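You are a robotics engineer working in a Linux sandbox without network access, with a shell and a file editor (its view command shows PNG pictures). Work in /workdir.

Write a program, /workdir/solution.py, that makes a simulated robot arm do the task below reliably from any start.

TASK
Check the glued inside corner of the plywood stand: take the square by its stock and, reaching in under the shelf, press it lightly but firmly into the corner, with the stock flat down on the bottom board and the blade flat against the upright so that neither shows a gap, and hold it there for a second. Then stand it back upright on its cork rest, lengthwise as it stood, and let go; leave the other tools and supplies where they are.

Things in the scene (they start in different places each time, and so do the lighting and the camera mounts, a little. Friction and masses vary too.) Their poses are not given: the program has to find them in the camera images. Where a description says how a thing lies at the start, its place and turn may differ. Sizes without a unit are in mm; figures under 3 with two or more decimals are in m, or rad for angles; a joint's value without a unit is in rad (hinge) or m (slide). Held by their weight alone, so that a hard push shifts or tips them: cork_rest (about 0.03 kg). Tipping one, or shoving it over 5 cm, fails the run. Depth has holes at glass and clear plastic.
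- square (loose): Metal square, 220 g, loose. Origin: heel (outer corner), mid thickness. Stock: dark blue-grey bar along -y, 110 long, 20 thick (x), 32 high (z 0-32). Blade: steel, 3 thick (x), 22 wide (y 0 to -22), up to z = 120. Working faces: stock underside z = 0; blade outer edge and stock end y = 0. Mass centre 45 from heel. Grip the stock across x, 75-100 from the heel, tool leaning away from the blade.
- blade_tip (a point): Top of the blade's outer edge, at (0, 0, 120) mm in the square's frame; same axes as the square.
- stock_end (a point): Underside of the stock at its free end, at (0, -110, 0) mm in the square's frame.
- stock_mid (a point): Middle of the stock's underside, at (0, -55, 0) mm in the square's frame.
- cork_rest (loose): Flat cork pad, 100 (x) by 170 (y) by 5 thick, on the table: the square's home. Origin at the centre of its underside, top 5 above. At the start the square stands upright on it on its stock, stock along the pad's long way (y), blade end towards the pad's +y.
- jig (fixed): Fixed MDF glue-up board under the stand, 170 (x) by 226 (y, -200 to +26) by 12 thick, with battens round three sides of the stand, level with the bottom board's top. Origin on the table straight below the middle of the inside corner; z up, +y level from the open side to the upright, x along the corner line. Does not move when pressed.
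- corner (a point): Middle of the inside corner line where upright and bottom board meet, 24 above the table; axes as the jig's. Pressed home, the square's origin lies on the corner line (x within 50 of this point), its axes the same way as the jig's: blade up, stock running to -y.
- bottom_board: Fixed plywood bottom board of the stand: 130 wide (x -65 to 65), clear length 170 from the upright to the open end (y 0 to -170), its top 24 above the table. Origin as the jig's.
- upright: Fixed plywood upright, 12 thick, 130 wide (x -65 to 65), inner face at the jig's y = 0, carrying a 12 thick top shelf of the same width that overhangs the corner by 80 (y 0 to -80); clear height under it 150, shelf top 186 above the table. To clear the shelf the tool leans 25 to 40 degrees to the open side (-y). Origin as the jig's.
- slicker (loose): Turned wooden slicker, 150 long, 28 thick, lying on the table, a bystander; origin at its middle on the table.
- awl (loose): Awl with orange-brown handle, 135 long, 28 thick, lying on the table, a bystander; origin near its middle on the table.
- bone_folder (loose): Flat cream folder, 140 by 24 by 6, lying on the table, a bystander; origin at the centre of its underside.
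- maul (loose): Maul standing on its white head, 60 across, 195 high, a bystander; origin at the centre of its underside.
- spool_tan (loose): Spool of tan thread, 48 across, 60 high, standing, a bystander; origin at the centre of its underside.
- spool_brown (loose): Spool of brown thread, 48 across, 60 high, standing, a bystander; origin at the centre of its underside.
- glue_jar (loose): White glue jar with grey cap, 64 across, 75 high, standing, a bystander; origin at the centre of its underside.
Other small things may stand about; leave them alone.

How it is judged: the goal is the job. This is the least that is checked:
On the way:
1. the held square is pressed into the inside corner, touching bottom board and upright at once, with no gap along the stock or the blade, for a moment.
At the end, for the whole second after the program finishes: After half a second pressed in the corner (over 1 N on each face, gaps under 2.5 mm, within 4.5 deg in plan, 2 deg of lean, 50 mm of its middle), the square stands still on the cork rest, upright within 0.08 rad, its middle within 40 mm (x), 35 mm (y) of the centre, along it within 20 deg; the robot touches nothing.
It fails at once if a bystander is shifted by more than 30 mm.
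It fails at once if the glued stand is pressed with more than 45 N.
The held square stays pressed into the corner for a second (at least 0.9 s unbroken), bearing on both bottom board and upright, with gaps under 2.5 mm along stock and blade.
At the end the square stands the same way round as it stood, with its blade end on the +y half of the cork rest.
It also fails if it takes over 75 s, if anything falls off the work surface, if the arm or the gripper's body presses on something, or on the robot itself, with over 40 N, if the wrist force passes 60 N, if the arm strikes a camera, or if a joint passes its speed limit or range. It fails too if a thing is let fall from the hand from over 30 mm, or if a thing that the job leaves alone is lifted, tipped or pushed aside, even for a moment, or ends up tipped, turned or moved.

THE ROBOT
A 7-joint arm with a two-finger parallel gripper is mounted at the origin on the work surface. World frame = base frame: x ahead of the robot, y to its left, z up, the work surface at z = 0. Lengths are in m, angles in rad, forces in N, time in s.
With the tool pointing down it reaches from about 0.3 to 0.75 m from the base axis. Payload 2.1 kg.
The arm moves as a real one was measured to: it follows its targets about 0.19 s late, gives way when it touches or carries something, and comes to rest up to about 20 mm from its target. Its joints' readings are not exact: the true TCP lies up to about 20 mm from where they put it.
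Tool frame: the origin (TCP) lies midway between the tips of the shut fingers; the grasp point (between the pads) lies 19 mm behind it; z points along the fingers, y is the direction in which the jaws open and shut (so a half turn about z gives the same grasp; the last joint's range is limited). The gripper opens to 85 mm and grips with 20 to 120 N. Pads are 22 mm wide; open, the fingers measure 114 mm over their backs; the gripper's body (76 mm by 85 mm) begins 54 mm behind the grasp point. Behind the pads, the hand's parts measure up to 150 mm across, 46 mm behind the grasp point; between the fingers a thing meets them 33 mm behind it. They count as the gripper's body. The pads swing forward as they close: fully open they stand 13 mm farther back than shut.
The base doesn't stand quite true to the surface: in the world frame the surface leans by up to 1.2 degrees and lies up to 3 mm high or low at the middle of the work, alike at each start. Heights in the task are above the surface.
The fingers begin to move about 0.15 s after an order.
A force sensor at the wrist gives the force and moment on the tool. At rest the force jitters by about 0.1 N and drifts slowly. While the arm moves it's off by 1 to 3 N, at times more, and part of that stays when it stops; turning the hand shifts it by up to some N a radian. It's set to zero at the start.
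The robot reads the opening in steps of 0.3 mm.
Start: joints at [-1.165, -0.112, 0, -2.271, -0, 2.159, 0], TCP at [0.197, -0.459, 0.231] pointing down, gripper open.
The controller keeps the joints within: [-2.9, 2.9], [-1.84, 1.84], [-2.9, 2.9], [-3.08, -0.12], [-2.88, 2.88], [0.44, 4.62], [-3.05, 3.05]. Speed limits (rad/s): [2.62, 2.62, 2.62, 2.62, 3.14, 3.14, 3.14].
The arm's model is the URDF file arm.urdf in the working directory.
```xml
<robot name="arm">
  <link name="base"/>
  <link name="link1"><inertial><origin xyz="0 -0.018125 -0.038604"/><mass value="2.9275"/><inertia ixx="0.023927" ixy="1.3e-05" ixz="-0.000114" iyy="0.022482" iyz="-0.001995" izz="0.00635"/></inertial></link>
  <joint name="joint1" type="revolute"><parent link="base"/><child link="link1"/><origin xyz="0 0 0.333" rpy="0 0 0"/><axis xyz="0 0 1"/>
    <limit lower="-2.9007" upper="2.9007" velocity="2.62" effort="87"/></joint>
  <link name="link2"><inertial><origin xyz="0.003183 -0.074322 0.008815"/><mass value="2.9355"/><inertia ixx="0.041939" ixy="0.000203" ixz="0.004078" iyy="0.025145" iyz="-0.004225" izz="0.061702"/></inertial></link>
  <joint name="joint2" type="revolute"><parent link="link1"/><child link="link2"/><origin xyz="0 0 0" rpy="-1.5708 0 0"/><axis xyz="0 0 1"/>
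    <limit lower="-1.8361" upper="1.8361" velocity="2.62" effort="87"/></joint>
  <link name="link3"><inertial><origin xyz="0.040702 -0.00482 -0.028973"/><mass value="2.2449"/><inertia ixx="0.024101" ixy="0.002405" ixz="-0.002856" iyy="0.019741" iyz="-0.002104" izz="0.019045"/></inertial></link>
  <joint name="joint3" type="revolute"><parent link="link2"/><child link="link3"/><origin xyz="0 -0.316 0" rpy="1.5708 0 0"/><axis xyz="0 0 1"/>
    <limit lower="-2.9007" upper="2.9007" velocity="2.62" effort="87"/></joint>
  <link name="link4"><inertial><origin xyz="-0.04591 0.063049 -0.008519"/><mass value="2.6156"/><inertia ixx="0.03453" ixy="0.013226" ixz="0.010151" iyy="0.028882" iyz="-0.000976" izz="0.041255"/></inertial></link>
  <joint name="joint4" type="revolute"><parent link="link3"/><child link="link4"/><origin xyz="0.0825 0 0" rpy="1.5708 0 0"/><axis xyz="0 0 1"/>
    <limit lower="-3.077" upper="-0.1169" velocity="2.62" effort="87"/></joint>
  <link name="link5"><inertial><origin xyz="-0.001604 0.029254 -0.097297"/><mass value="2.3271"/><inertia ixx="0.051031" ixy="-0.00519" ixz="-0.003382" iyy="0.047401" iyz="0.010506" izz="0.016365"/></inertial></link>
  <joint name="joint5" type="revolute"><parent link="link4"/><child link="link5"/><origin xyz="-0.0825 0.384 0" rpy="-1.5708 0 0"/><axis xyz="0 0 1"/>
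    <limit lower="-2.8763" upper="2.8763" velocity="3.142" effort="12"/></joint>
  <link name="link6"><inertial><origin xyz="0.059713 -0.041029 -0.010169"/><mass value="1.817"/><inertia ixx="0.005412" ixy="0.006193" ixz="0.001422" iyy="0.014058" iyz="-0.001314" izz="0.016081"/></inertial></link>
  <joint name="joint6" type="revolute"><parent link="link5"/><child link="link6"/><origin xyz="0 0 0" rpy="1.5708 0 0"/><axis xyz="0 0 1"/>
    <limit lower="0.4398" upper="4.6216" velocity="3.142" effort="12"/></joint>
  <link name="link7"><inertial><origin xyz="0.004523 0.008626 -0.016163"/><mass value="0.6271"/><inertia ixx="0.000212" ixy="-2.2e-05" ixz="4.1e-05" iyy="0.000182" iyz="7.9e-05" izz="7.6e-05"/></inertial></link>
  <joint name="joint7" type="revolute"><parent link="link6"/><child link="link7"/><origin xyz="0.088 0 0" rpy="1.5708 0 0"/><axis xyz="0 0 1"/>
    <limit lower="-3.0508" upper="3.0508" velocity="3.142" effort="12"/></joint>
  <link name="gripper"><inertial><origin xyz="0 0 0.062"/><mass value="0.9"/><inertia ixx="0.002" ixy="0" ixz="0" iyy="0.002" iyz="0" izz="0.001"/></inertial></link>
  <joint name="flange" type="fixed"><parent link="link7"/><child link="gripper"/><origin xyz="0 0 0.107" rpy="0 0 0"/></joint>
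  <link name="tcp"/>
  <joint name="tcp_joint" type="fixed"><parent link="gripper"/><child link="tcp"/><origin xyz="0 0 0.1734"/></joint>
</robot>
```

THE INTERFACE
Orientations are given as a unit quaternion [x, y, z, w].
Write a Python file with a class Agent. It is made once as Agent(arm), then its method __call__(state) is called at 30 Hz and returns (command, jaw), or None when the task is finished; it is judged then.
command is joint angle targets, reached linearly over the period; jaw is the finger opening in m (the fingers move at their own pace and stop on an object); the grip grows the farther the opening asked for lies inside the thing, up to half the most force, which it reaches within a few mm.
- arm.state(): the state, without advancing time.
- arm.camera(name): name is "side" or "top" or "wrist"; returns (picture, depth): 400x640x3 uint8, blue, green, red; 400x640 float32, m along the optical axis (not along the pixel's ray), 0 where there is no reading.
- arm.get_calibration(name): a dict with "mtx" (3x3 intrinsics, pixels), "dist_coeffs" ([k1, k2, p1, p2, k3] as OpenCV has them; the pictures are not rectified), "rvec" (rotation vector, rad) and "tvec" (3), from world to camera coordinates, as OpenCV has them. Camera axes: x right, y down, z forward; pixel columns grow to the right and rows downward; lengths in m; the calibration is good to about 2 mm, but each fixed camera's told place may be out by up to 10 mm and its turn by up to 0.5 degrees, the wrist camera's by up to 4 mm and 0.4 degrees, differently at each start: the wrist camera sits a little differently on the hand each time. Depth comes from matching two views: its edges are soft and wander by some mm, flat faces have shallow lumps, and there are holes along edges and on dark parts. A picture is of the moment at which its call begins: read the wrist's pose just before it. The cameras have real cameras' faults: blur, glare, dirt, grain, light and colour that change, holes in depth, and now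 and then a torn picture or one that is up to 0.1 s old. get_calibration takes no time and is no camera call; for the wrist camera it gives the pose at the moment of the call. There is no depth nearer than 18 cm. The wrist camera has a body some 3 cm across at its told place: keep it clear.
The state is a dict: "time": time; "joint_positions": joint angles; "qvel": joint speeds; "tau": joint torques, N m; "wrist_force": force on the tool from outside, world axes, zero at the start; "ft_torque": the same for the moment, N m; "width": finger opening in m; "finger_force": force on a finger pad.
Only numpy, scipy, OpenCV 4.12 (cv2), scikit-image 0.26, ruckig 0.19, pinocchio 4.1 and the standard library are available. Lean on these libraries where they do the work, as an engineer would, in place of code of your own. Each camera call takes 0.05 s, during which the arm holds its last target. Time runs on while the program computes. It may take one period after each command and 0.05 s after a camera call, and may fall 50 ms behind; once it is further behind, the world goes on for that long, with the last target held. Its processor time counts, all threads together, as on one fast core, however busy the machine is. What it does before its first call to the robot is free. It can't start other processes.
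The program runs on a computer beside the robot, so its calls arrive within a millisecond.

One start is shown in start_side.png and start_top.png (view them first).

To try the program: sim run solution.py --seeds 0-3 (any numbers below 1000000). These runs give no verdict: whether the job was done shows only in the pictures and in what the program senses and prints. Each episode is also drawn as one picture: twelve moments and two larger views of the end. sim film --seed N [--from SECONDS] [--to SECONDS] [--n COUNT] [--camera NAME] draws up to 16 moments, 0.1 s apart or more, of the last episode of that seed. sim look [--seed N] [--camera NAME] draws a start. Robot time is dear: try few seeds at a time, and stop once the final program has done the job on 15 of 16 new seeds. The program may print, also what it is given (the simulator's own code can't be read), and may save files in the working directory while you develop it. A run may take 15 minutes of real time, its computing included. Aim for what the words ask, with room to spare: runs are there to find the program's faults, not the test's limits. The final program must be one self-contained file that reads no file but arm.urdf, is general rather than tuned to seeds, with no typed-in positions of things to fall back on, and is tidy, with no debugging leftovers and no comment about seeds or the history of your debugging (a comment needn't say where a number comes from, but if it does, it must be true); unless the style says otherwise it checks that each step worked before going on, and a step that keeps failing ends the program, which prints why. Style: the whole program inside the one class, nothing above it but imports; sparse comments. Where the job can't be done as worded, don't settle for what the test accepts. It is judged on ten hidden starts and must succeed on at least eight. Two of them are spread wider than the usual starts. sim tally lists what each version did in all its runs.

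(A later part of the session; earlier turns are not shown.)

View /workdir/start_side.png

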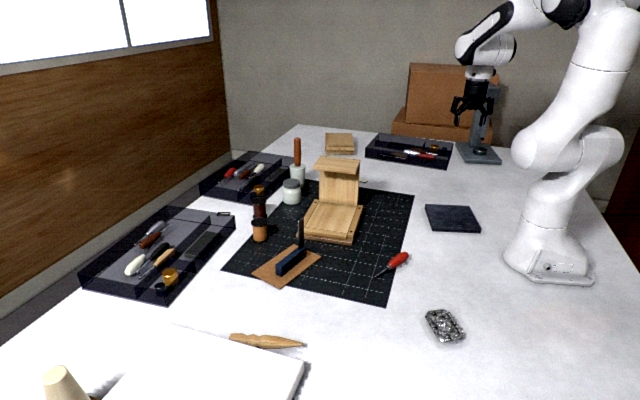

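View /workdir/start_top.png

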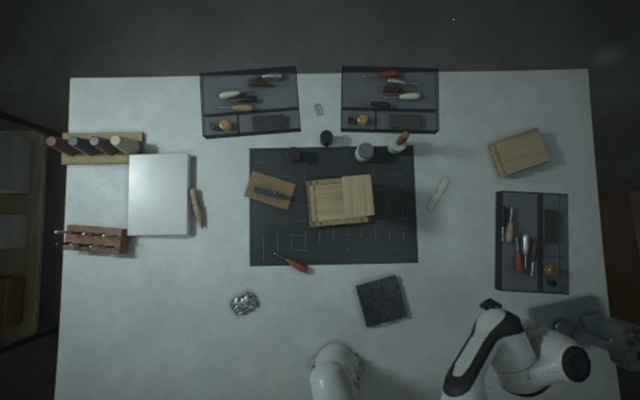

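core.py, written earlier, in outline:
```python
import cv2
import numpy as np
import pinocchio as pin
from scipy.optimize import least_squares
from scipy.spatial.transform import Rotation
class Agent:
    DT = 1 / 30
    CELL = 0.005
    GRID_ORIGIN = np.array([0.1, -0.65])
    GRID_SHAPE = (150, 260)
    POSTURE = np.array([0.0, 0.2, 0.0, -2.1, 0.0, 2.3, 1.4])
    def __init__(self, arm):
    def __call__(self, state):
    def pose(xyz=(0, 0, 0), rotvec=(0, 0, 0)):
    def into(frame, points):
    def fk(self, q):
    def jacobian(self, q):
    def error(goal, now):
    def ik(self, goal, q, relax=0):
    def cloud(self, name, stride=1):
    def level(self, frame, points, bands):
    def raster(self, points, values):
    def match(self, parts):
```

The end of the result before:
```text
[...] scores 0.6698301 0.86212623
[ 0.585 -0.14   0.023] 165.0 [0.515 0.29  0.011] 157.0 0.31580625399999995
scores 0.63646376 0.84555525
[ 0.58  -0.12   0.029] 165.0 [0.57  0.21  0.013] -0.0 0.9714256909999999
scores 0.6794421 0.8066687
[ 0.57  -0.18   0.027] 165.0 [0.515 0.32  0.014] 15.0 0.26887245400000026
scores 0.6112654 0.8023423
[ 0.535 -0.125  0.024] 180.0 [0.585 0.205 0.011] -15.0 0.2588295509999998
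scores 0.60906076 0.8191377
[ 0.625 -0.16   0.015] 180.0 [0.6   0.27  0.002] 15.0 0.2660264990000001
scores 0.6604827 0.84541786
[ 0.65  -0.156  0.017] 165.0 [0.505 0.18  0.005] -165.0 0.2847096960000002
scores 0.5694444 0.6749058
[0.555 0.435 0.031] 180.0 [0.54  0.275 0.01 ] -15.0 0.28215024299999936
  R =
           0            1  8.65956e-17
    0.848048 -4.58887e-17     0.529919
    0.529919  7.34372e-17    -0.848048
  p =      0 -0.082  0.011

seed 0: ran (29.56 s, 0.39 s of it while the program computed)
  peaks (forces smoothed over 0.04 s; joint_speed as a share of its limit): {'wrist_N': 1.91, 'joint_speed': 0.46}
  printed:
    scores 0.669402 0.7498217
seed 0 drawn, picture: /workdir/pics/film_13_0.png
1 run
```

```bash
cd /workdir; cat > t4.py <<'E'
import pickle,numpy as np,cv2,pinocchio as pin
from core import Agent
np.set_printoptions(precision=1,suppress=True,linewidth=200)
Agent.job=lambda s:None
a=Agent(None)
log,shots,st,sq=pickle.load(open('data/e1.pkl','rb'))
for l in log[::8]:
    e=a.error(a.fk(l['joint_positions']),a.fk(l['ref']))
    print('%.1f'%l['time'],l['tag'],e*1e3,(l['joint_positions']-l['ref'])*1e3,(l['cmd']-l['ref'])*1e3,l['wrist_force'])
out=[]
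for n,(s,c,fr) in shots.items():
    R=cv2.Rodrigues(np.array(c['rvec']))[0];C=np.eye(4);C[:3,:3]=R.T;C[:3,3]=-R.T@c['tvec']
    uv=np.stack(np.meshgrid(np.arange(640.),np.arange(400.)),-1).reshape(-1,1,2)
    r=cv2.undistortPoints(uv,np.array(c['mtx']),np.array(c['dist_coeffs'])).reshape(400,640,2)
    z=fr[0][1];P=np.dstack([r*z[...,None],z])@C[:3,:3].T+C[:3,3]
    T=a.level(a.pose((.5,0,0)),P[(z>0)&(z<.55)],(.03,.012,.006,.003,.002));print(n,T.rotation[:,2]*1e3,T.translation*1e3)
    H=a.into(T,P)[...,2]
    h=cv2.applyColorMap(np.clip((H+.005)/.055*255,0,255).astype('u1'),cv2.COLORMAP_TURBO);h[z==0]=0
    out.append(np.hstack([fr[0][0],h]))
cv2.imwrite('m.png',np.vstack(out))
E
python3 t4.py
```

View /workdir/m.png

```text
0.0  [ 0.  -0.  -0.1  0.   0.  -0. ] [ 0.   0.1  0.  -0.1 -0.   0.2  0. ] [0. 0. 0. 0. 0. 0. 0.] [0. 0. 0.]
0.8  [ -0.    0.  -25.1   0.1   0.    0. ] [  0.   26.8  -0.  -38.1  -0.   64.8  -0. ] [0. 0. 0. 0. 0. 0. 0.] [-0.1  0.2  0.1]
1.0  [  1.4  -3.2 -60.5   0.6   0.3  -0. ] [  0.   56.7  -0.  -96.9   0.  153.   -0. ] [0. 0. 0. 0. 0. 0. 0.] [ 1.6  0.8 -1.4]
1.3  [  1.8  -4.2 -21.   -7.9  -3.4   0. ] [  0.   16.6  -0.  -38.4   0.   63.6  -0. ] [0. 0. 0. 0. 0. 0. 0.] [-1.  -0.5  1. ]
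1.6 a move [ -7.1  -5.2  -2.2 -16.   -7.2   4.9] [-16.3  -7.7  -0.8 -17.7   0.1  27.6 -22. ] [0. 0. 0. 0. 0. 0. 0.] [-0.2 -0.  -0.2]
1.8 a move [-46.3 -13.4   0.7 -11.7  -6.6  34.6] [ -88.2  -39.1   -5.3  -43.5    0.6   17.9 -128.3] [0. 0. 0. 0. 0. 0. 0.] [-1.1 -0.2  0.3]
2.1 a move [-88.6 -33.1   5.9  -1.4  -3.2  58.8] [-163.3  -81.9  -12.1  -77.1    1.6   -1.5 -234.8] [0. 0. 0. 0. 0. 0. 0.] [-1.  -0.5  0. ]
2.4 a move [-107.1  -73.3   12.6    5.9    5.3   76.8] [-219.4 -106.7  -10.4  -92.7    3.   -21.3 -307.8] [0. 0. 0. 0. 0. 0. 0.] [-1.2 -0.6 -0.2]
2.6 a move [ -86.8 -113.6   15.4    3.1    8.3   84.4] [-235.2 -108.5   -6.3  -96.4    4.6  -21.3 -327.3] [0. 0. 0. 0. 0. 0. 0.] [ 1.3 -1.9  0.1]
2.9 a move [ -44.9 -118.6   14.     1.4   10.3   79.7] [-203.1  -92.3   -1.8  -86.     5.9  -18.6 -286.1] [0. 0. 0. 0. 0. 0. 0.] [ 1.4 -2.4  1. ]
3.2 a move [-15.1 -83.4   8.6   0.9  13.8  63.5] [-132.5  -65.4    0.4  -66.5    6.9  -15.  -197.5] [0. 0. 0. 0. 0. 0. 0.] [ 0.3  0.8 -1.2]
3.4 a move [ -8.8 -33.8   1.3   0.1  18.6  41.2] [-50.5 -35.2  -0.7 -43.4   7.4 -11.4 -94.6] [0. 0. 0. 0. 0. 0. 0.] [-0.2  1.2  0.6]
3.7 a wait [-10.7  -2.2  -3.7  -0.1  21.7  23.8] [ -0.5 -13.8  -1.2 -25.    7.4 -10.1 -28.1] [0. 0. 0. 0. 0. 0. 0.] [ 0.3  0.4 -0.2]
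4.0 a wait [-9.6 -0.4 -3.5  0.3 20.2 19.3] [  2.3 -10.4  -1.7 -20.    7.4 -10.1 -21.5] [0. 0. 0. 0. 0. 0. 0.] [ 0.5 -0.1 -0. ]
4.2 a wait [-9.3 -0.3 -3.2  0.4 19.6 19. ] [  2.3 -10.4  -1.7 -19.4   7.4 -10.1 -21.2] [0. 0. 0. 0. 0. 0. 0.] [ 0.4 -0.2 -0.1]
4.5 a trim [-9.3 -0.3 -3.2  0.5 19.6 18.9] [  2.2 -10.4  -1.7 -19.4   7.4 -10.1 -21. ] [-0.7  3.5  0.6  6.5 -2.5  3.4  7. ] [ 0.2  0.1 -0.4]
4.8 a trim [-6.3  0.1 -1.4  1.2 12.5 10.3] [  2.2  -8.4  -1.7 -13.1   6.2  -7.1 -12.1] [-2.2  9.9  1.7 17.7 -7.2  9.4 18.2] [ 0.3 -0.4 -0.1]
5.0 a trim [-1.7  0.4  0.1  0.5  3.   2.2] [ 2.2 -2.7 -1.7 -3.   2.2 -2.4 -2.5] [-3.7 13.5  2.8 22.5 -9.8 12.3 22.4] [ 0.4 -0.1 -0.3]
5.3 a trim [ 0.5  0.1 -0.1 -0.2  0.  -0.7] [ 1.7  1.6 -1.7  2.1  0.3 -0.5  0.6] [ -5.1  13.4   4.   22.3 -10.4  13.   22.6] [ 0.4 -0.3  0. ]
5.6 a trim [ 0.8 -0.2 -0.2 -0.4 -0.3 -1.2] [ 1.2  2.3 -1.7  2.8 -0.  -0.3  0.7] [ -6.   12.    5.1  20.5 -10.5  13.2  22.1] [ 0.5 -0.2  0. ]
5.8 a trim [ 0.8 -0.1 -0.2 -0.4 -0.3 -1.1] [ 1.2  2.3 -1.7  2.8 -0.  -0.3  0.7] [ -6.8  10.4   6.3  18.6 -10.5  13.4  21.6] [ 0.4 -0.2 -0.1]
6.2 b move [ 0.2 -5.5  9.1 19.8 -4.2  0.6] [-21.1 -18.5   6.9  -5.9  19.   -3.5 -23.7] [ -6.9  10.2   6.4  18.4 -10.5  13.4  21.6] [ 0.4 -0.2 -0.1]
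6.5 b move [ -1.6 -26.4  39.5  83.4  -6.6  -2.2] [-104.3  -92.1   44.4  -41.9   71.7  -13.9  -95.9] [ -6.9  10.2   6.4  18.4 -10.5  13.4  21.6] [ 0.4 -1.5  0.3]
6.7 b move [ -2.9 -18.3  29.6  72.7   7.1  -7.1] [-87.8 -79.8  46.6 -47.2  54.7  -3.9 -69.4] [ -6.9  10.2   6.4  18.4 -10.5  13.4  21.6] [ 1.4 -0.3  0.6]
7.0 b wait [-4.1  3.2 -3.9 13.1  7.6 -0.4] [-17.3  -2.4  22.3 -12.4   3.7   8.    1.7] [ -6.9  10.2   6.4  18.4 -10.5  13.4  21.6] [ 0.6  0.7 -1. ]
7.3 b wait [ 1.6  1.9 -4.   6.6 -1.4 -4.3] [-11.1   8.9  12.6   3.8  -1.4   8.    6.3] [ -6.9  10.2   6.4  18.4 -10.5  13.4  21.6] [ 0.5 -0.  -0.5]
7.5 b wait [ 3.3  1.1 -2.6  6.9 -4.8 -6.1] [-11.1   8.9  10.5   7.1  -1.4   8.    6.3] [ -6.9  10.2   6.4  18.4 -10.5  13.4  21.6] [ 0.5 -0.2 -0.5]
7.8 b trim [ 3.3  1.1 -2.6  6.9 -4.7 -6. ] [-11.    8.9  10.6   7.1  -1.4   8.    6.3] [-1.4  5.8  1.2 14.9 -9.8  9.4 18.4] [ 0.7 -0.2 -0.6]
8.1 b trim [ 3.3  1.2 -2.5  6.6 -4.9 -5.8] [-10.4   8.9  10.    7.1  -1.4   8.    6.3] [ 5.9 -0.2 -5.8 10.2 -8.8  4.1 14.2] [ 0.7 -0.2 -0.6]
8.3 b trim [ 3.2  1.6 -2.4  4.  -6.  -4.4] [-4.1  8.9  4.3  7.1 -1.4  8.   6.3] [ 10.6  -6.1 -10.4   5.5  -7.9  -1.2  10. ] [ 0.5 -0.7 -0.2]
8.6 b trim [ 3.1  1.8 -2.3  2.1 -6.8 -3.5] [ 0.2  8.9  0.3  7.1 -1.4  8.   6.3] [ 11.5 -12.1 -11.6   0.8  -6.9  -6.5   5.8] [ 0.5 -0.2 -0.3]
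8.9 b trim [ 3.3  1.5 -2.   1.8 -7.4 -3.8] [ 0.8  8.4 -0.6  7.  -1.4  8.   6.3] [ 11.  -17.9 -11.3  -3.9  -6.  -11.9   1.6] [ 0.4 -0.3 -0.7]
9.1 c move [ 3.7  1.6 -0.5  2.7 -9.5 -3.9] [ 0.7  6.1 -0.7  6.9 -1.4  8.   6.3] [ 10.6 -22.2 -10.9  -8.   -5.2 -16.5  -2.1] [ 0.4 -0.2 -0. ]
9.5 c move [  0.6  -6.2   7.8  36.6 -16.6  -3. ] [-32.1 -41.2  16.5 -48.9  13.8  41.6 -16.1] [ 10.6 -22.2 -10.9  -8.   -5.2 -16.5  -2.1] [ 0.4 -0.4 -0.1]
9.8 c move [-10.1 -26.7  28.2 116.6  -8.2  13. ] [ -98.1 -170.3   49.1 -202.3   44.5  115.4  -78.8] [ 10.6 -22.2 -10.9  -8.   -5.2 -16.5  -2.1] [ 0.7 -1.3  0.4]
10.0 c move [-10.4 -27.6  28.5 128.6  23.5  10.6] [ -92.9 -193.2   50.7 -232.8   42.7  120.   -75.8] [ 10.6 -22.2 -10.9  -8.   -5.2 -16.5  -2.1] [ 0.5  1.4 -2.1]
10.3 c move [-10.3  -6.6   9.6  45.3  20.5  15.5] [ -18.4  -91.    16.7 -122.1   13.2   55.   -26.4] [ 10.6 -22.2 -10.9  -8.   -5.2 -16.5  -2.1] [ 0.2 -0.  -0.9]
10.6 c wait [-6.9  2.4  3.6  7.   6.8 19.9] [ 10.8 -34.4  -1.8 -50.4   1.4  20.5 -10.7] [ 10.6 -22.2 -10.9  -8.   -5.2 -16.5  -2.1] [ 0.5 -0.1 -0.8]
10.8 c wait [-2.9 -0.1  7.7  4.  -0.9 14.4] [ 10.8 -32.6  -9.1 -39.2   1.4  14.7 -10.7] [ 10.6 -22.2 -10.9  -8.   -5.2 -16.5  -2.1] [ 0.4 -0.8 -0.6]
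11.1 c trim [-2.8 -0.   8.   4.1 -1.1 14.3] [ 10.8 -32.6  -9.1 -38.7   1.4  14.3 -10.7] [  8.8 -16.8  -9.4  -1.6  -5.4 -18.9  -0.3] [ 0.5 -0.2 -0.6]
11.4 c trim [-3.1 -0.3  7.1  1.7  0.8 13.3] [ 10.8 -28.9  -9.1 -34.6   1.4  10.6 -10.7] [  1.6   4.3  -3.3  23.5  -6.4 -27.6   6.8] [ 0.1 -0.5 -0.5]
11.6 c trim [-1.6 -0.5  2.3 -3.2  0.9  8. ] [  8.9 -11.   -9.1 -16.    1.4   4.9  -6.5] [ -5.1  17.2   2.8  40.   -7.3 -32.3  12.7] [ 0.2 -0.6 -0.2]
11.9 c trim [ 0.9 -1.3 -0.9 -5.4 -1.4  2.2] [ 5.3  3.8 -9.1  1.1  1.4  1.4 -2.9] [ -9.6  18.3   8.8  43.8  -8.3 -34.3  15.5] [ 1.  -0.9 -1.1]
12.2 c trim [ 2.  -1.2 -0.2 -5.3 -3.5  0.2] [ 4.3  6.5 -9.1  7.6  1.4 -1.3 -1.8] [-12.6  14.3  14.9  40.   -9.2 -34.1  16.9] [ 0.6 -0.2 -0.8]
12.4 c trim [ 1.5 -0.1 -0.3 -3.  -2.8 -0. ] [ 3.1  6.5 -5.8  8.7  1.4 -2.  -0.8] [-15.2  10.   20.1  34.4 -10.2 -32.8  17.8] [ 0.4 -0.  -0.9]
12.8 d0 move [ 0.8  0.4 -5.8 -0.3 -0.7 -0.7] [ 0.8 12.  -2.4  5.7  2.6  6.   2.3] [-15.8   8.4  21.2  32.2 -10.5 -32.3  17.9] [ 0.6 -0.1 -0.7]
13.1 d0 move [  0.9   0.4 -40.4  -3.9  -1.6  -5.9] [  4.4  57.5 -10.4  -4.3  10.2  53.9  24.5] [-15.8   8.4  21.2  32.2 -10.5 -32.3  17.9] [ 0.5 -0.4 -1.4]
13.3 d0 move [  3.9   2.5 -36.8  -9.5 -14.  -24. ] [ 4.8 65.  -9.8 16.6  6.6 38.2 44.2] [-15.8   8.4  21.2  32.2 -10.5 -32.3  17.9] [ 1.5 -1.1 -0.9]
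13.6 d move [  2.2   5.9  -0.9   0.9 -21.2 -27.8] [  4.4  22.1  -1.5  35.5   3.4 -11.1  34. ] [-15.8   8.4  21.2  32.2 -10.5 -32.3  17.9] [ 0.6 -0.5 -0.1]
13.9 d move [ -2.9  52.    4.1   0.9 -19.8  36. ] [ 55.9  74.7   7.5 139.    5.3 -59.   15.9] [-15.8   8.4  21.2  32.2 -10.5 -32.3  17.9] [-0.8  0.9 -0.3]
14.1 d move [ 11.5  96.3   5.4 -21.3   3.2 106.2] [ 101.7  165.5   22.2  291.7    2.7 -141.5  -19.9] [-15.8   8.4  21.2  32.2 -10.5 -32.3  17.9] [ 0.4  1.7 -0.2]
14.4 d move [ 38.8  67.5   6.1 -24.6  13.2  87.9] [  64.7  171.5   20.2  294.8    6.  -137.5  -41.1] [-15.8   8.4  21.2  32.2 -10.5 -32.3  17.9] [ 2.1 -2.1 -0.5]
14.7 d move [ 23.9   8.7   2.2 -15.1  24.7   8.2] [ -9.4  97.9  16.2 162.5   5.8 -87.1 -29.6] [-15.8   8.4  21.2  32.2 -10.5 -32.3  17.9] [-0.2 -2.9 -0.9]
14.9 d wait [  7.8  -2.5   1.7 -10.8  27.3 -17.4] [-21.2  50.2  16.1  85.2   4.6 -64.7 -11.1] [-15.8   8.4  21.2  32.2 -10.5 -32.3  17.9] [ 0.7 -1.4 -1. ]
15.2 d wait [  5.6   0.3   1.4 -11.6  26.6 -16.3] [-15.7  44.8  16.2  76.    4.2 -62.5  -5.6] [-15.8   8.4  21.2  32.2 -10.5 -32.3  17.9] [ 0.8 -0.5 -0.6]
15.5 d trim [  5.4   0.2   1.1 -11.8  26.8 -16.2] [-15.7  44.8  16.1  75.1   4.  -61.9  -5.4] [-13.2   0.9  18.5  19.7 -11.2 -22.   18.8] [ 0.9 -0.8 -0.4]
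15.7 d trim [  5.9   0.6  -0.4  -7.4  18.1 -11. ] [-15.6  38.2  16.2  61.2   2.3 -44.   -3.7] [ -2.7 -27.6   7.8 -27.4 -13.4  14.9  22.1] [ 1.4 -0.8 -0.5]
16.0 d trim [ 2.1  1.5 -1.3  0.5  6.4 -2.9] [-13.   13.6  15.6  21.   -0.9 -14.    0.6] [  7.  -44.3  -2.9 -53.3 -13.7  32.3  22.9] [ 0.5 -0.7 -0.5]
16.3 d trim [-1.8  1.   0.5  3.1  0.7  0.6] [-4.7 -6.4  7.2 -6.9 -1.3  0.4  1.5] [ 12.6 -45.  -10.4 -55.6 -12.8  35.4  22. ] [ 0.9 -0.8 -0.7]
16.5 d trim [-2.5 -0.   0.9  1.9 -0.9  0.6] [ -0.2 -10.3   1.2 -13.1  -1.3   4.1   1.5] [ 13.8 -38.6 -12.6 -47.8 -12.   33.3  21. ] [ 0.7 -0.5 -0.5]
16.8 d trim [-2.4 -0.3  1.   1.3 -1.2  0.4] [  0.6 -10.3  -0.1 -13.2  -1.3   4.3   1.5] [ 13.5 -31.8 -12.8 -39.1 -11.1  30.5  20. ] [ 0.7 -0.9 -1. ]
17.2 e move [-2.5 -0.   5.4  1.2 -1.4  0.3] [ -1.  -16.2   2.8 -10.6  -2.8  -4.    0.3] [ 13.3 -29.2 -12.8 -35.8 -10.8  29.4  19.6] [ 0.7 -0.7 -0.7]
17.4 e move [-1.2  2.4 37.6  2.2 -7.1  3.4] [-12.6 -65.   23.5   3.  -15.8 -58.3  -9.3] [ 13.3 -29.2 -12.8 -35.8 -10.8  29.4  19.6] [ 0.4 -0.5 -0.5]
17.7 e move [  0.4   1.5  37.   -2.2 -10.7  11.4] [-13.6 -71.4  24.5  -9.  -28.9 -48.5  -5.8] [ 13.3 -29.2 -12.8 -35.8 -10.8  29.4  19.6] [-0.3 -0.4 -0.7]
18.0 e wait [ -2.   -3.5   4.9 -13.8  -3.5  14.4] [ -4.2 -18.9   7.5 -20.5 -29.3   3.7   7.3] [ 13.3 -29.2 -12.8 -35.8 -10.8  29.4  19.6] [ 0.2  0.1 -0.9]
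18.2 e wait [ -2.   -4.    1.9 -16.   -3.3  14.8] [ -0.8 -12.8   3.4 -20.5 -28.6   8.4   8.5] [ 13.3 -29.2 -12.8 -35.8 -10.8  29.4  19.6] [ 0.8 -1.  -0.6]
18.5 e wait [ -2.   -4.    2.  -16.2  -3.5  14.9] [ -0.3 -12.8   2.9 -20.5 -28.6   8.5   8.5] [ 13.3 -29.2 -12.8 -35.8 -10.8  29.4  19.6] [ 0.9 -0.8 -0.6]
18.8 e trim [ -2.2  -3.8   1.8 -15.   -3.4  13.5] [ -0.3 -12.8   2.7 -20.5 -26.8   8.5   8.5] [ 13.5 -22.8 -14.2 -25.5   3.3  25.2  15.4] [ 0.7 -0.7 -0.4]
19.0 e trim [-3.3 -1.7  0.9 -5.7 -3.3  3.3] [  0.5 -12.9   1.4 -20.5 -12.7   8.5   8.5] [ 13.4 -14.2 -15.5 -11.9  16.   19.5   9.7] [ 0.7 -1.1 -0.8]
19.3 e trim [-2.4  0.1  1.4  1.2 -6.4 -3. ] [  0.6 -12.9   0.7 -17.1  -3.5   8.5   8.5] [ 13.   -5.7 -16.2   0.8  20.6  13.9   4. ] [ 0.5 -0.9 -0.8]
19.6 e trim [-1.   0.9  2.3  3.7 -9.6 -4.4] [  0.6 -12.8   0.6 -13.7  -0.9   8.5   8.5] [ 12.6   2.9 -16.5  10.8  21.7   8.2  -1.6] [ 1.  -0.8 -0.5]
19.8 e trim [-0.1  0.9  1.3  2.7 -9.7 -4.1] [ 0.6 -8.5  0.3 -9.6 -0.8  8.5  8.5] [ 12.2  10.3 -16.8  18.6  22.3   2.5  -7.3] [ 0.5 -0.8 -0.7]
20.1 slow [ 0.8  0.6 -0.9  0.6 -8.3 -3.8] [ 0.6 -0.7 -0.2 -3.7 -0.8  8.5  8.5] [ 11.9  12.9 -16.8  22.4  22.8  -2.4 -12.3] [ 1.  -0.8 -0.7]
20.5 slow [ 1.7  0.8 -1.6 -0.2 -8.6 -3.5] [ 0.7  2.8 -0.4  0.3 -0.6  8.1  8.7] [ 11.9  12.9 -16.8  22.4  22.8  -2.4 -12.3] [ 0.8 -0.7 -0.6]
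20.7 slow [ 2.2  1.6 -1.4 -0.4 -8.9 -3.8] [ 1.6  4.5 -0.1  3.6  0.2  6.1  9.3] [ 11.9  12.9 -16.8  22.4  22.8  -2.4 -12.3] [ 0.6 -0.6 -0.8]
21.0 slow [ 3.3  2.9 -1.2 -1.3 -9.2 -5.1] [ 3.2  8.  -0.3 10.2  1.8  2.  10.6] [ 11.9  12.9 -16.8  22.4  22.8  -2.4 -12.3] [ 0.7 -0.8 -0.6]
21.3 slow [ 4.8  4.3 -0.7 -3.1 -9.8 -7.7] [ 5.7 13.1 -1.1 19.9  4.3 -4.1 12.6] [ 11.9  12.9 -16.8  22.4  22.8  -2.4 -12.3] [ 1.1 -0.8 -0.5]
21.5 slow [  6.8   5.7  -0.1  -5.6 -10.7 -11.2] [  8.8  19.6  -2.9  31.7   7.3 -11.5  15.1] [ 11.9  12.9 -16.8  22.4  22.8  -2.4 -12.3] [ 0.5 -0.2 -0.7]
21.8 slow [  8.5   6.6   0.4  -8.4  -9.6 -13.5] [ 12.2  26.3  -5.4  43.3  10.7 -19.5  15.1] [ 11.9  12.9 -16.8  22.4  22.8  -2.4 -12.3] [ 0.9 -0.2 -0.5]
22.1 slow [  8.3   6.5  -0.3 -11.8  -4.7 -16.3] [ 15.3  32.3  -8.5  49.9  13.8 -26.9  14.4] [ 11.9  12.9 -16.8  22.4  22.8  -2.4 -12.3] [ 0.8 -0.7 -0.4]
22.3 slow [  7.7   5.9  -1.2 -14.7   0.3 -19. ] [ 17.3  37.3 -10.9  54.6  16.4 -33.   13.6] [ 11.9  12.9 -16.8  22.4  22.8  -2.4 -12.3] [ 1.  -0.4 -0.7]
22.6 slow [  7.4   5.   -2.  -15.7   3.4 -21.2] [ 17.   40.6 -12.1  57.2  18.3 -35.5  12.4] [ 11.9  12.9 -16.8  22.4  22.8  -2.4 -12.3] [ 0.6 -0.7 -0.3]
22.9 slow [  7.3   4.   -2.8 -15.6   3.9 -22. ] [ 16.4  42.3 -13.2  57.2  19.3 -34.1  11.4] [ 11.9  12.9 -16.8  22.4  22.8  -2.4 -12.3] [ 1.2 -0.4 -0.8]
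23.1 slow [  7.2   3.4  -3.3 -15.6   4.2 -22.3] [ 16.1  42.7 -13.9  56.4  19.5 -33.   10.9] [ 11.9  12.9 -16.8  22.4  22.8  -2.4 -12.3] [ 0.7 -0.8 -0.3]
23.4 back [  7.2   3.2  -3.6 -14.9   4.1 -21.2] [ 15.8  42.5 -14.1  55.2  19.4 -31.1   9.8] [  3.9  -8.5  -9.8  -5.6  13.   13.8 -17.6] [ 0.8 -0.5 -0.7]
23.7 back [  4.6   0.7  -4.5  -5.6   3.1 -13.5] [ 11.5  30.4 -14.6  33.4  18.6 -12.6   0.2] [ -5.4 -33.9  -0.4 -36.3   0.1  28.4 -21. ] [ 0.4 -0.9 -1.1]
23.9 back [ 0.1 -3.4 -0.5 -1.   0.7 -5.6] [  8.1   4.4 -15.6   1.6   9.5   1.6  -5.9] [-12.1 -45.5   9.2 -48.2  -9.8  32.1 -18.8] [ 1.1 -1.2 -0.9]
24.2 back [-2.6 -3.3  1.9  2.3  0.2  2.7] [  4.2 -11.7  -9.5 -16.3   1.2   7.8  -7.8] [-17.3 -43.3  16.8 -45.1 -13.7  30.9 -15. ] [ 0.6 -0.8 -0.5]
24.5 back [-4.4 -2.8  0.9  6.2  1.7  9.2] [ -0.1 -17.6  -3.6 -27.   -2.6  14.7 -10.3] [-19.8 -35.8  19.4 -35.3 -14.3  26.4 -10. ] [ 0.4 -1.1 -0.7]
24.7 back [-6.4 -4.   0.2  8.9  2.6 13.5] [ -3.5 -24.   -1.5 -38.9  -5.9  22.5 -13. ] [-20.1 -24.8  19.5 -18.7 -13.   17.5  -3.5] [-0.2 -0.6 -0.7]
25.0 back [-4.3 -4.3  2.3 12.8 -4.7 18.9] [ -6.7 -30.4   0.6 -42.8  -9.2  30.3 -15.6] [-18.2  -9.6  18.2   3.1  -9.4   3.5   4.8] [ 0.3 -1.4 -0.8]
25.3 back [  0.3  -3.9   2.7  12.9 -14.5  20. ] [ -9.6 -26.2   2.8 -34.4 -12.   35.4 -12.2] [-14.1   7.2  15.6  23.6  -3.7 -15.5  13.6] [ 0.9 -1.2 -0.4]
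25.5 back [ 1.1 -4.2 -0.6  2.1 -7.8 10.4] [-11.7  -8.2   6.6 -14.7 -14.   19.6  -2. ] [ -8.   15.7  11.3  34.8   3.9 -31.   16.8] [ 1. -1. -1.]
25.8 back [ 1.4 -3.  -1.6 -4.1 -1.8  4. ] [ -9.4   3.2   7.    0.8 -11.5   4.7   2.3] [ -1.5  14.6   5.8  35.2  12.3 -36.2  15.5] [ 0.7 -0.7 -0.7]
26.1 back [ 1.1  0.3 -0.8 -1.5  0.3  0.9] [-5.3  4.2  6.6  6.  -4.4 -2.5  2.4] [  2.9  11.2   1.1  31.   16.8 -35.4  13.6] [ 0.5 -0.9 -0.1]
26.3 hold [ 0.9  1.4 -0.8  0.6  0.5 -0.6] [-4.4  4.1  6.6  6.5 -1.3 -3.3  2.4] [  5.9   8.3  -3.4  26.4  18.2 -33.2  12. ] [ 0.6 -0.9 -0.6]
26.6 hold [ 0.9  1.5 -0.9  0.9  0.6 -0.9] [-4.4  4.2  6.6  6.6 -0.8 -3.3  2.4] [  8.8   5.5  -7.8  22.1  18.8 -31.   10.4] [ 0.5 -1.1 -0.6]
26.9 hold [ 0.9  0.9 -0.7  0.4  0.3 -1.7] [-4.4  4.1  5.6  6.5 -0.7 -3.3  2.4] [ 11.8   2.8 -11.9  17.7  19.3 -28.8   8.8] [ 0.4 -0.8 -0.6]
27.1 hold [ 1.  -0.1 -0.4 -1.  -0.3 -3. ] [-2.9  4.1  2.5  6.5 -0.3 -3.3  2.4] [ 14.3   0.  -14.6  13.3  19.7 -26.6   7.2] [ 0.8 -0.9 -0.8]
27.4 hold [ 1.2  0.1 -0.1 -1.9 -0.8 -2.5] [-0.5  4.2  0.5  6.6  0.  -3.3  2.4] [ 15.2  -2.8 -15.4   9.   19.7 -24.4   5.6] [ 0.7 -0.6 -1. ]
27.7 hold [ 1.2  0.3 -0.  -2.1 -0.9 -2.1] [ 0.3  4.1 -0.   6.5  0.1 -3.3  2.3] [ 15.2  -5.5 -15.4   4.6  19.7 -22.2   4.1] [ 0.9 -0.6 -0.6]
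27.9 hold [ 1.2  0.1 -0.  -2.2 -1.  -2.3] [ 0.2  4.1 -0.2  6.5  0.  -3.3  2.4] [ 15.   -8.3 -15.3   0.3  19.6 -20.    2.5] [ 0.7 -0.9 -0.6]
28.2 hold [ 1.2  0.1 -0.  -2.2 -0.9 -2.3] [ 0.3  4.1 -0.3  6.5  0.1 -3.3  2.4] [ 14.9 -11.  -15.1  -4.1  19.6 -17.9   0.9] [ 0.5 -0.8 -0.5]
a [-35.6   5.9 999.3] [500.    0.    6.2]
b [-34.7  -0.7 999.4] [500.    0.    7.3]
c [-33.5  -6.5 999.4] [500.    0.    8.6]
d [-28.3  -3.7 999.6] [500.    0.    6.3]
e [-25.9  -5.6 999.6] [500.    0.    6.1]
```

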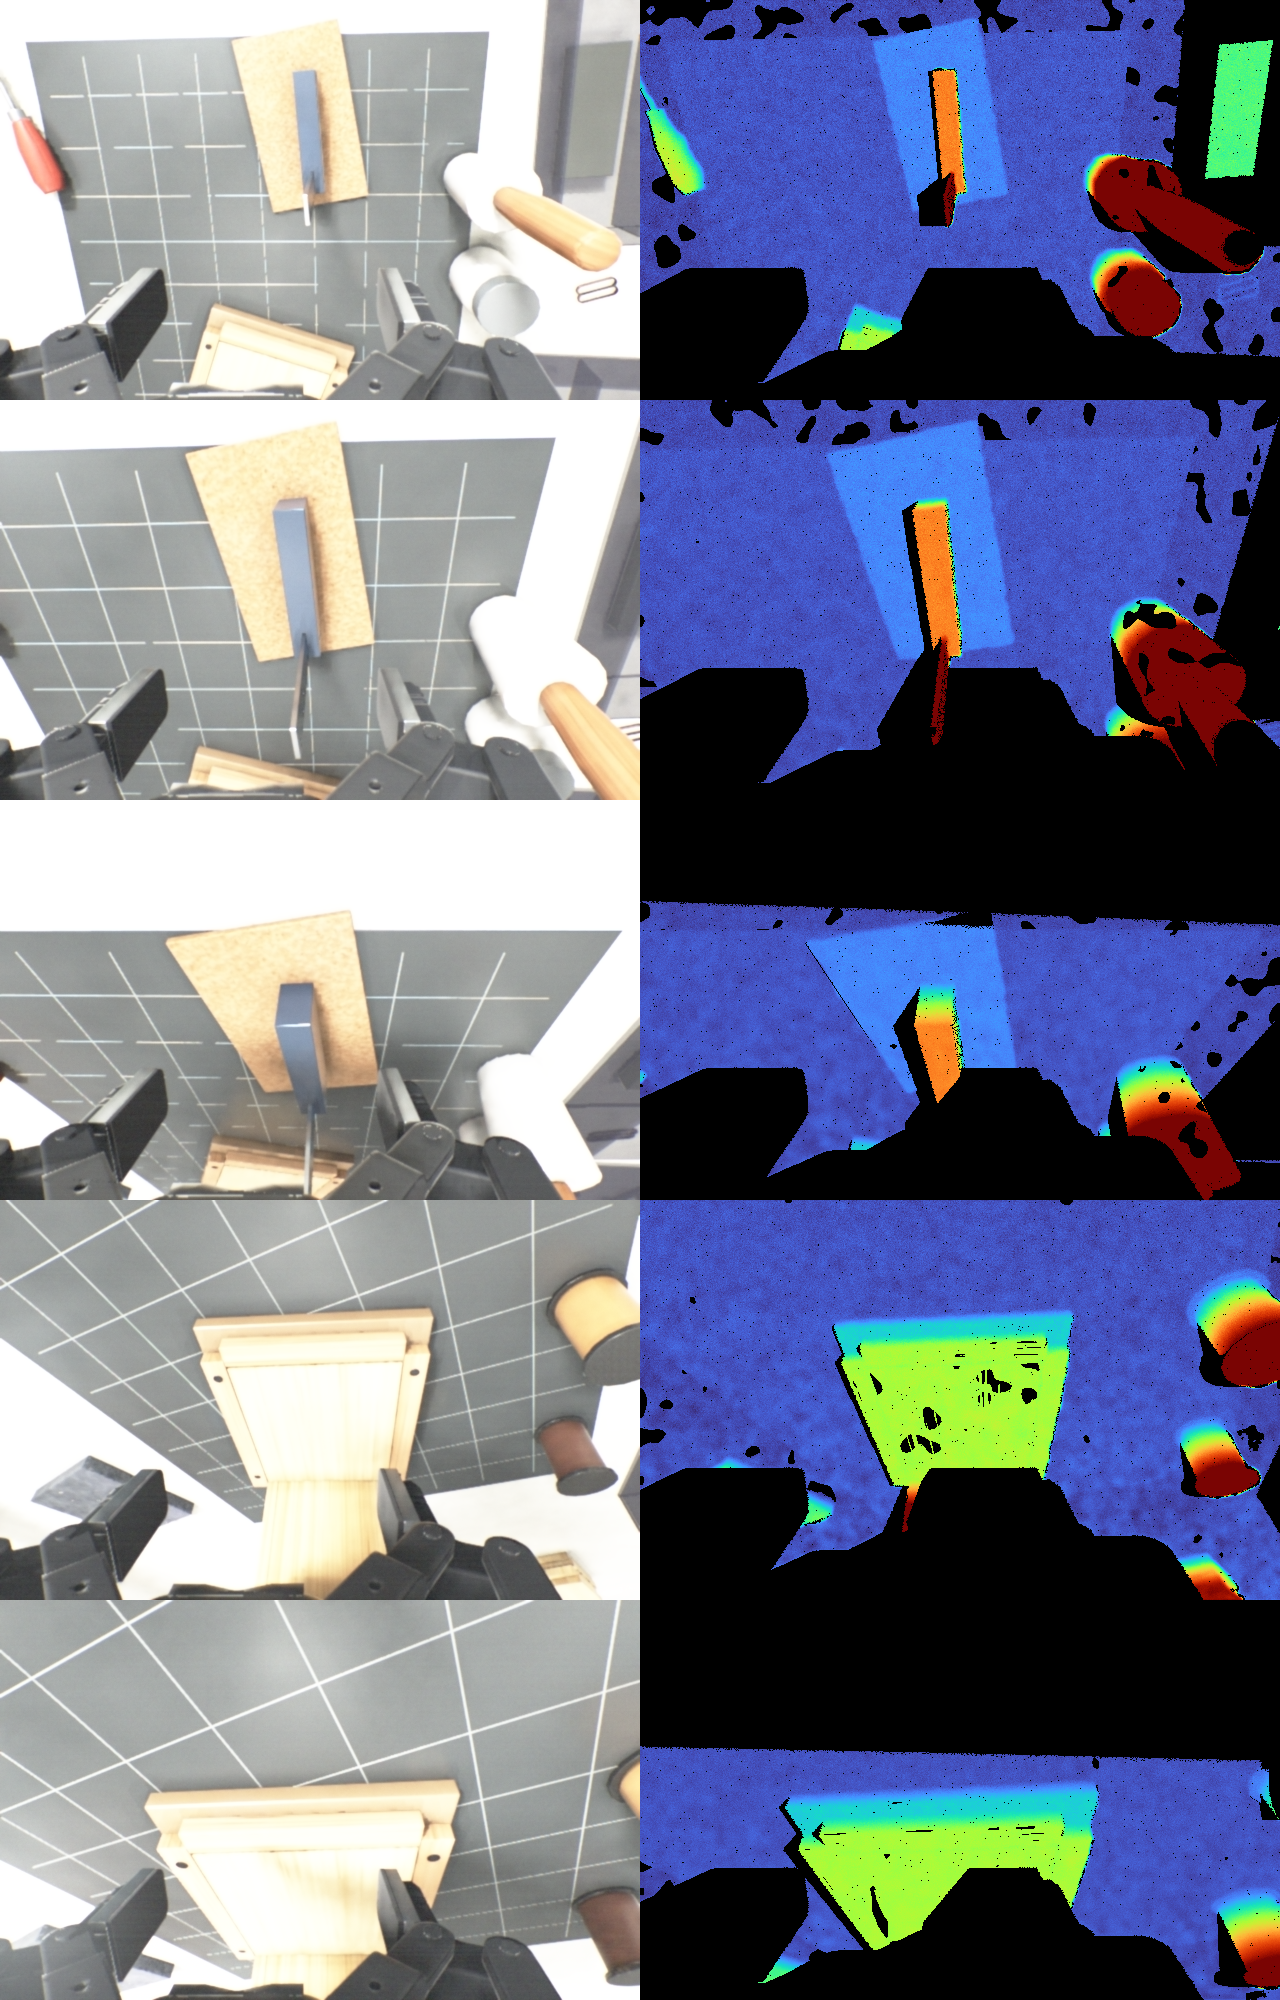

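```bash
cd /workdir; cat > id.py <<'E'
import pickle,numpy as np,cv2,pinocchio as pin
from core import Agent
np.set_printoptions(precision=2,suppress=True,linewidth=200)
Agent.job=lambda s:None
a=Agent(None)
log,shots,st,sq=pickle.load(open('data/e1.pkl','rb'))
g=lambda k:np.array([l[k] for l in log])
t,q,v,tau,cmd=map(g,['time','joint_positions','qvel','tau','cmd'])
print(np.unique(np.diff(t).round(3),return_counts=True))
G=np.array([pin.computeGeneralizedGravity(a.model,a.data,x).copy() for x in q])
J=np.array([a.jacobian(x) for x in q])
acc=np.gradient(v,t,axis=0)
D=np.array([pin.rnea(a.model,a.data,*x).copy() for x in zip(q,v,acc)])-G
for i in range(100,330,10): print(t[i].round(2),(tau-G)[i],(cmd-q)[i]*1e3,v[i])
tn=np.r_[t[1:],t[-1]+1/30]
for d in [0,.02,.04,.06,.08,.1,.12,.14]:
    c=np.array([np.interp(t-d,tn,cmd[:,j]) for j in range(7)]).T;e=c-q
    A=[];b=[]
    for i in range(2,len(t)):
        m=abs(v[i])>.015
        A.append(np.c_[np.diag(e[i]),J[i][:3].T@J[i][:3]@e[i],J[i][3:].T@J[i][3:]@e[i],-np.diag(v[i]),-J[i][:3].T@J[i][:3]@v[i],-J[i][3:].T@J[i][3:]@v[i],-np.diag(np.sign(v[i]))][m]);b.append(D[i][m])
    A=np.vstack(A);b=np.concatenate(b);w=np.linalg.lstsq(A,b,rcond=None)[0];print(d,(A@w-b).std(),b.std(),w)
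E
OMP_NUM_THREADS=1 python3 id.py
```

```text
(array([0.03, 0.13, 0.53]), array([811,   5,   1]))
3.82 [-1.16 -1.03 -0.72  1.76 -0.23  0.86  0.45] [-2.27 10.71  1.35 21.36 -7.44 10.11 21.95] [-0.    0.01 -0.01  0.02 -0.    0.    0.  ]
4.16 [-1.22 -0.83 -0.8   1.69 -0.22  0.82  0.46] [-2.25 10.44  1.7  19.41 -7.45 10.14 21.18] [ 0. -0.  0.  0.  0. -0.  0.]
4.49 [-1.24 -0.84 -0.82  1.79 -0.25  0.88  0.48] [-3.   13.92  2.26 25.86 -9.93 13.47 28.07] [ 0.    0.    0.    0.    0.   -0.    0.01]
4.82 [-1.45 -0.6  -0.88  1.64 -0.36  0.93  0.46] [ -4.89  18.31   3.69  29.96 -13.28  16.19  29.05] [-0.    0.02 -0.    0.04 -0.02  0.02  0.04]
5.16 [-1.54 -0.8  -0.83  1.69 -0.36  0.94  0.46] [ -6.49  13.87   5.12  22.49 -11.24  13.95  22.96] [-0.    0.02  0.    0.02 -0.01  0.01  0.01]
5.49 [-1.51 -0.86 -0.67  1.73 -0.36  0.94  0.43] [ -7.03  10.04   6.55  18.18 -10.52  13.47  21.49] [ 0.  0. -0.  0. -0.  0. -0.]
5.82 [-1.49 -1.   -0.55  1.66 -0.37  0.93  0.43] [ -7.99   8.14   7.97  15.89 -10.44  13.68  20.92] [-0. -0.  0.  0.  0.  0.  0.]
6.26 [ 0.37  0.35  0.41  1.1  -0.43  0.87  0.49] [ 33.29  46.07  -7.92  31.75 -43.88  19.68  64.49] [ 0.    0.02 -0.   -0.   -0.06  0.    0.05]
6.59 [ 1.42  1.17  0.07  0.91 -0.39  0.93  0.49] [106.29 113.03 -46.23  70.54 -84.82  25.18 119.75] [ 0.4   0.36 -0.12  0.11 -0.36  0.09  0.47]
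6.92 [-3.05 -4.5  -2.83  3.07 -0.36  1.04  0.39] [ 21.69  26.77 -20.45  38.91 -21.79   6.24  30.28] [ 0.22  0.26 -0.08  0.13 -0.15  0.02  0.21]
7.26 [-0.35 -1.63 -0.45  1.33 -0.38  0.56  0.27] [ 4.18  1.34 -6.17 14.58 -9.1   5.44 15.3 ] [-0.   -0.   -0.03  0.04 -0.   -0.    0.  ]
7.59 [-0.5  -1.68 -0.64  1.5  -0.39  0.6   0.31] [ 4.17  1.33 -4.09 11.34 -9.04  5.47 15.29] [ 0.  0.  0.  0.  0. -0.  0.]
7.92 [-0.06 -2.11 -0.78  1.43 -0.41  0.41  0.21] [ 13.37  -6.12 -12.87   5.48  -7.89  -1.21  10.04] [ 0.  0. -0.  0.  0.  0. -0.]
8.26 [-0.05 -2.74 -0.85  1.34 -0.39  0.13  0.1 ] [ 15.72 -13.53 -15.42  -0.37  -6.7   -7.88   4.76] [ 0.03  0.   -0.03 -0.    0.   -0.   -0.  ]
8.59 [-0.12 -3.38 -0.9   1.21 -0.38 -0.15 -0.02] [ 11.25 -20.99 -11.9   -6.27  -5.55 -14.49  -0.49] [ 0.01  0.   -0.01 -0.    0.   -0.    0.  ]
8.93 [-0.08 -3.58 -0.84  0.88 -0.36 -0.51 -0.14] [ 10.17 -27.18 -10.5  -12.15  -4.35 -21.18  -5.74] [ 0.   -0.01 -0.   -0.   -0.    0.   -0.  ]
9.36 [-0.03 -3.37 -0.79  0.43 -0.34 -0.73 -0.23] [ 17.04 -17.34 -13.92  -3.26  -7.02 -29.96  -3.65] [-0.   -0.   -0.    0.    0.   -0.01 -0.  ]
9.69 [ 2.06  1.34  0.37  1.63 -0.46 -0.74  0.53] [  95.73  118.08  -53.52  159.79  -43.58 -117.68   63.72] [ 0.23  0.12 -0.13  0.18 -0.1  -0.28  0.06]
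10.02 [ 0.32 -0.13 -0.65  1.13 -0.45 -0.76  0.45] [ 103.45  170.96  -61.64  224.82  -47.86 -136.55   73.7 ] [ 0.48  0.61 -0.23  0.69 -0.21 -0.47  0.33]
10.36 [-3.5  -4.   -2.92  2.03 -0.55 -0.8   0.42] [ 13.63  44.81 -19.73  86.14 -12.44 -56.58  15.21] [ 0.19  0.31 -0.1   0.36 -0.07 -0.19  0.11]
10.69 [-0.85 -1.11 -0.68  1.32 -0.39 -0.83  0.26] [ -0.19  10.37  -3.64  34.61  -6.62 -33.2    8.62] [-0.   -0.   -0.03  0.04  0.   -0.02  0.  ]
11.02 [-1.01 -1.11 -0.88  1.42 -0.42 -0.82  0.3 ] [ -0.17  10.39  -1.78  30.61  -6.6  -30.88   8.65] [ 0.  0.  0. -0. -0. -0.  0.]
11.36 [-1.64 -0.41 -0.8   1.37 -0.4  -0.82  0.47] [ -9.19  33.11   5.8   58.04  -7.8  -38.2   17.55] [-0.    0.05  0.    0.05 -0.   -0.03 -0.  ]
0 0.4749511363866217 1.034194396765136 [ 47.62  21.58  26.02   2.8   47.59  17.19  -1.89 163.18  -7.37   8.29   4.42   6.41   1.48   7.58   2.45  -0.24  24.43  -1.91   0.8    0.52   0.33   0.46   0.84   0.44  -0.15]
0.02 0.48435380481244084 1.034194396765136 [ 59.66  23.17  32.2    4.8   55.2   20.98  -2.85 176.51  -8.76   9.31   4.52   6.48   2.04   7.74   2.81  -0.36  23.28  -1.98   0.91   0.54   0.42   0.53   0.94   0.5   -0.2 ]
0.04 0.5015883830790852 1.034194396765136 [ 75.33  24.55  39.13   7.28  61.73  25.41  -4.14 189.46  -9.9   10.38   4.55   6.39   2.65   7.46   3.15  -0.48  21.5   -1.96   1.06   0.54   0.53   0.61   1.02   0.58  -0.25]
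0.06 0.5295079587143312 1.034194396765136 [ 93.87  25.4   46.35   9.93  64.91  29.91  -5.52 200.39 -10.54  11.18   4.44   6.07   3.2    6.54   3.33  -0.57  18.92  -1.81   1.22   0.54   0.64   0.69   1.06   0.67  -0.29]
0.08 0.5687808387450073 1.034194396765136 [113.76  25.4   53.01  12.31  63.33  33.77  -6.52 207.93 -10.55  11.39   4.15   5.44   3.57   5.02   3.24  -0.57  15.58  -1.54   1.39   0.52   0.74   0.74   1.03   0.75  -0.31]
0.1 0.622909628989593 1.034194396765136 [133.91  24.17  58.31  13.94  56.55  36.45  -6.49 210.94  -9.84  10.83   3.7    4.46   3.69   3.17   2.88  -0.45  11.67  -1.16   1.55   0.47   0.83   0.78   0.94   0.82  -0.3 ]
0.12 0.6786814136162492 1.034194396765136 [147.18  21.74  60.89  14.33  48.48  37.17  -5.01 208.24  -8.62   9.02   3.09   3.15   3.49   1.46   2.23  -0.26   7.43  -0.73   1.64   0.41   0.87   0.77   0.83   0.86  -0.25]
0.14 0.7386108795700859 1.034194396765136 [153.96  18.06  60.91  13.6   39.5   36.27  -2.34 200.03  -6.9    6.41   2.42   1.67   3.06   0.04   1.43  -0.09   3.26  -0.3    1.66   0.33   0.88   0.73   0.71   0.86  -0.17]
```

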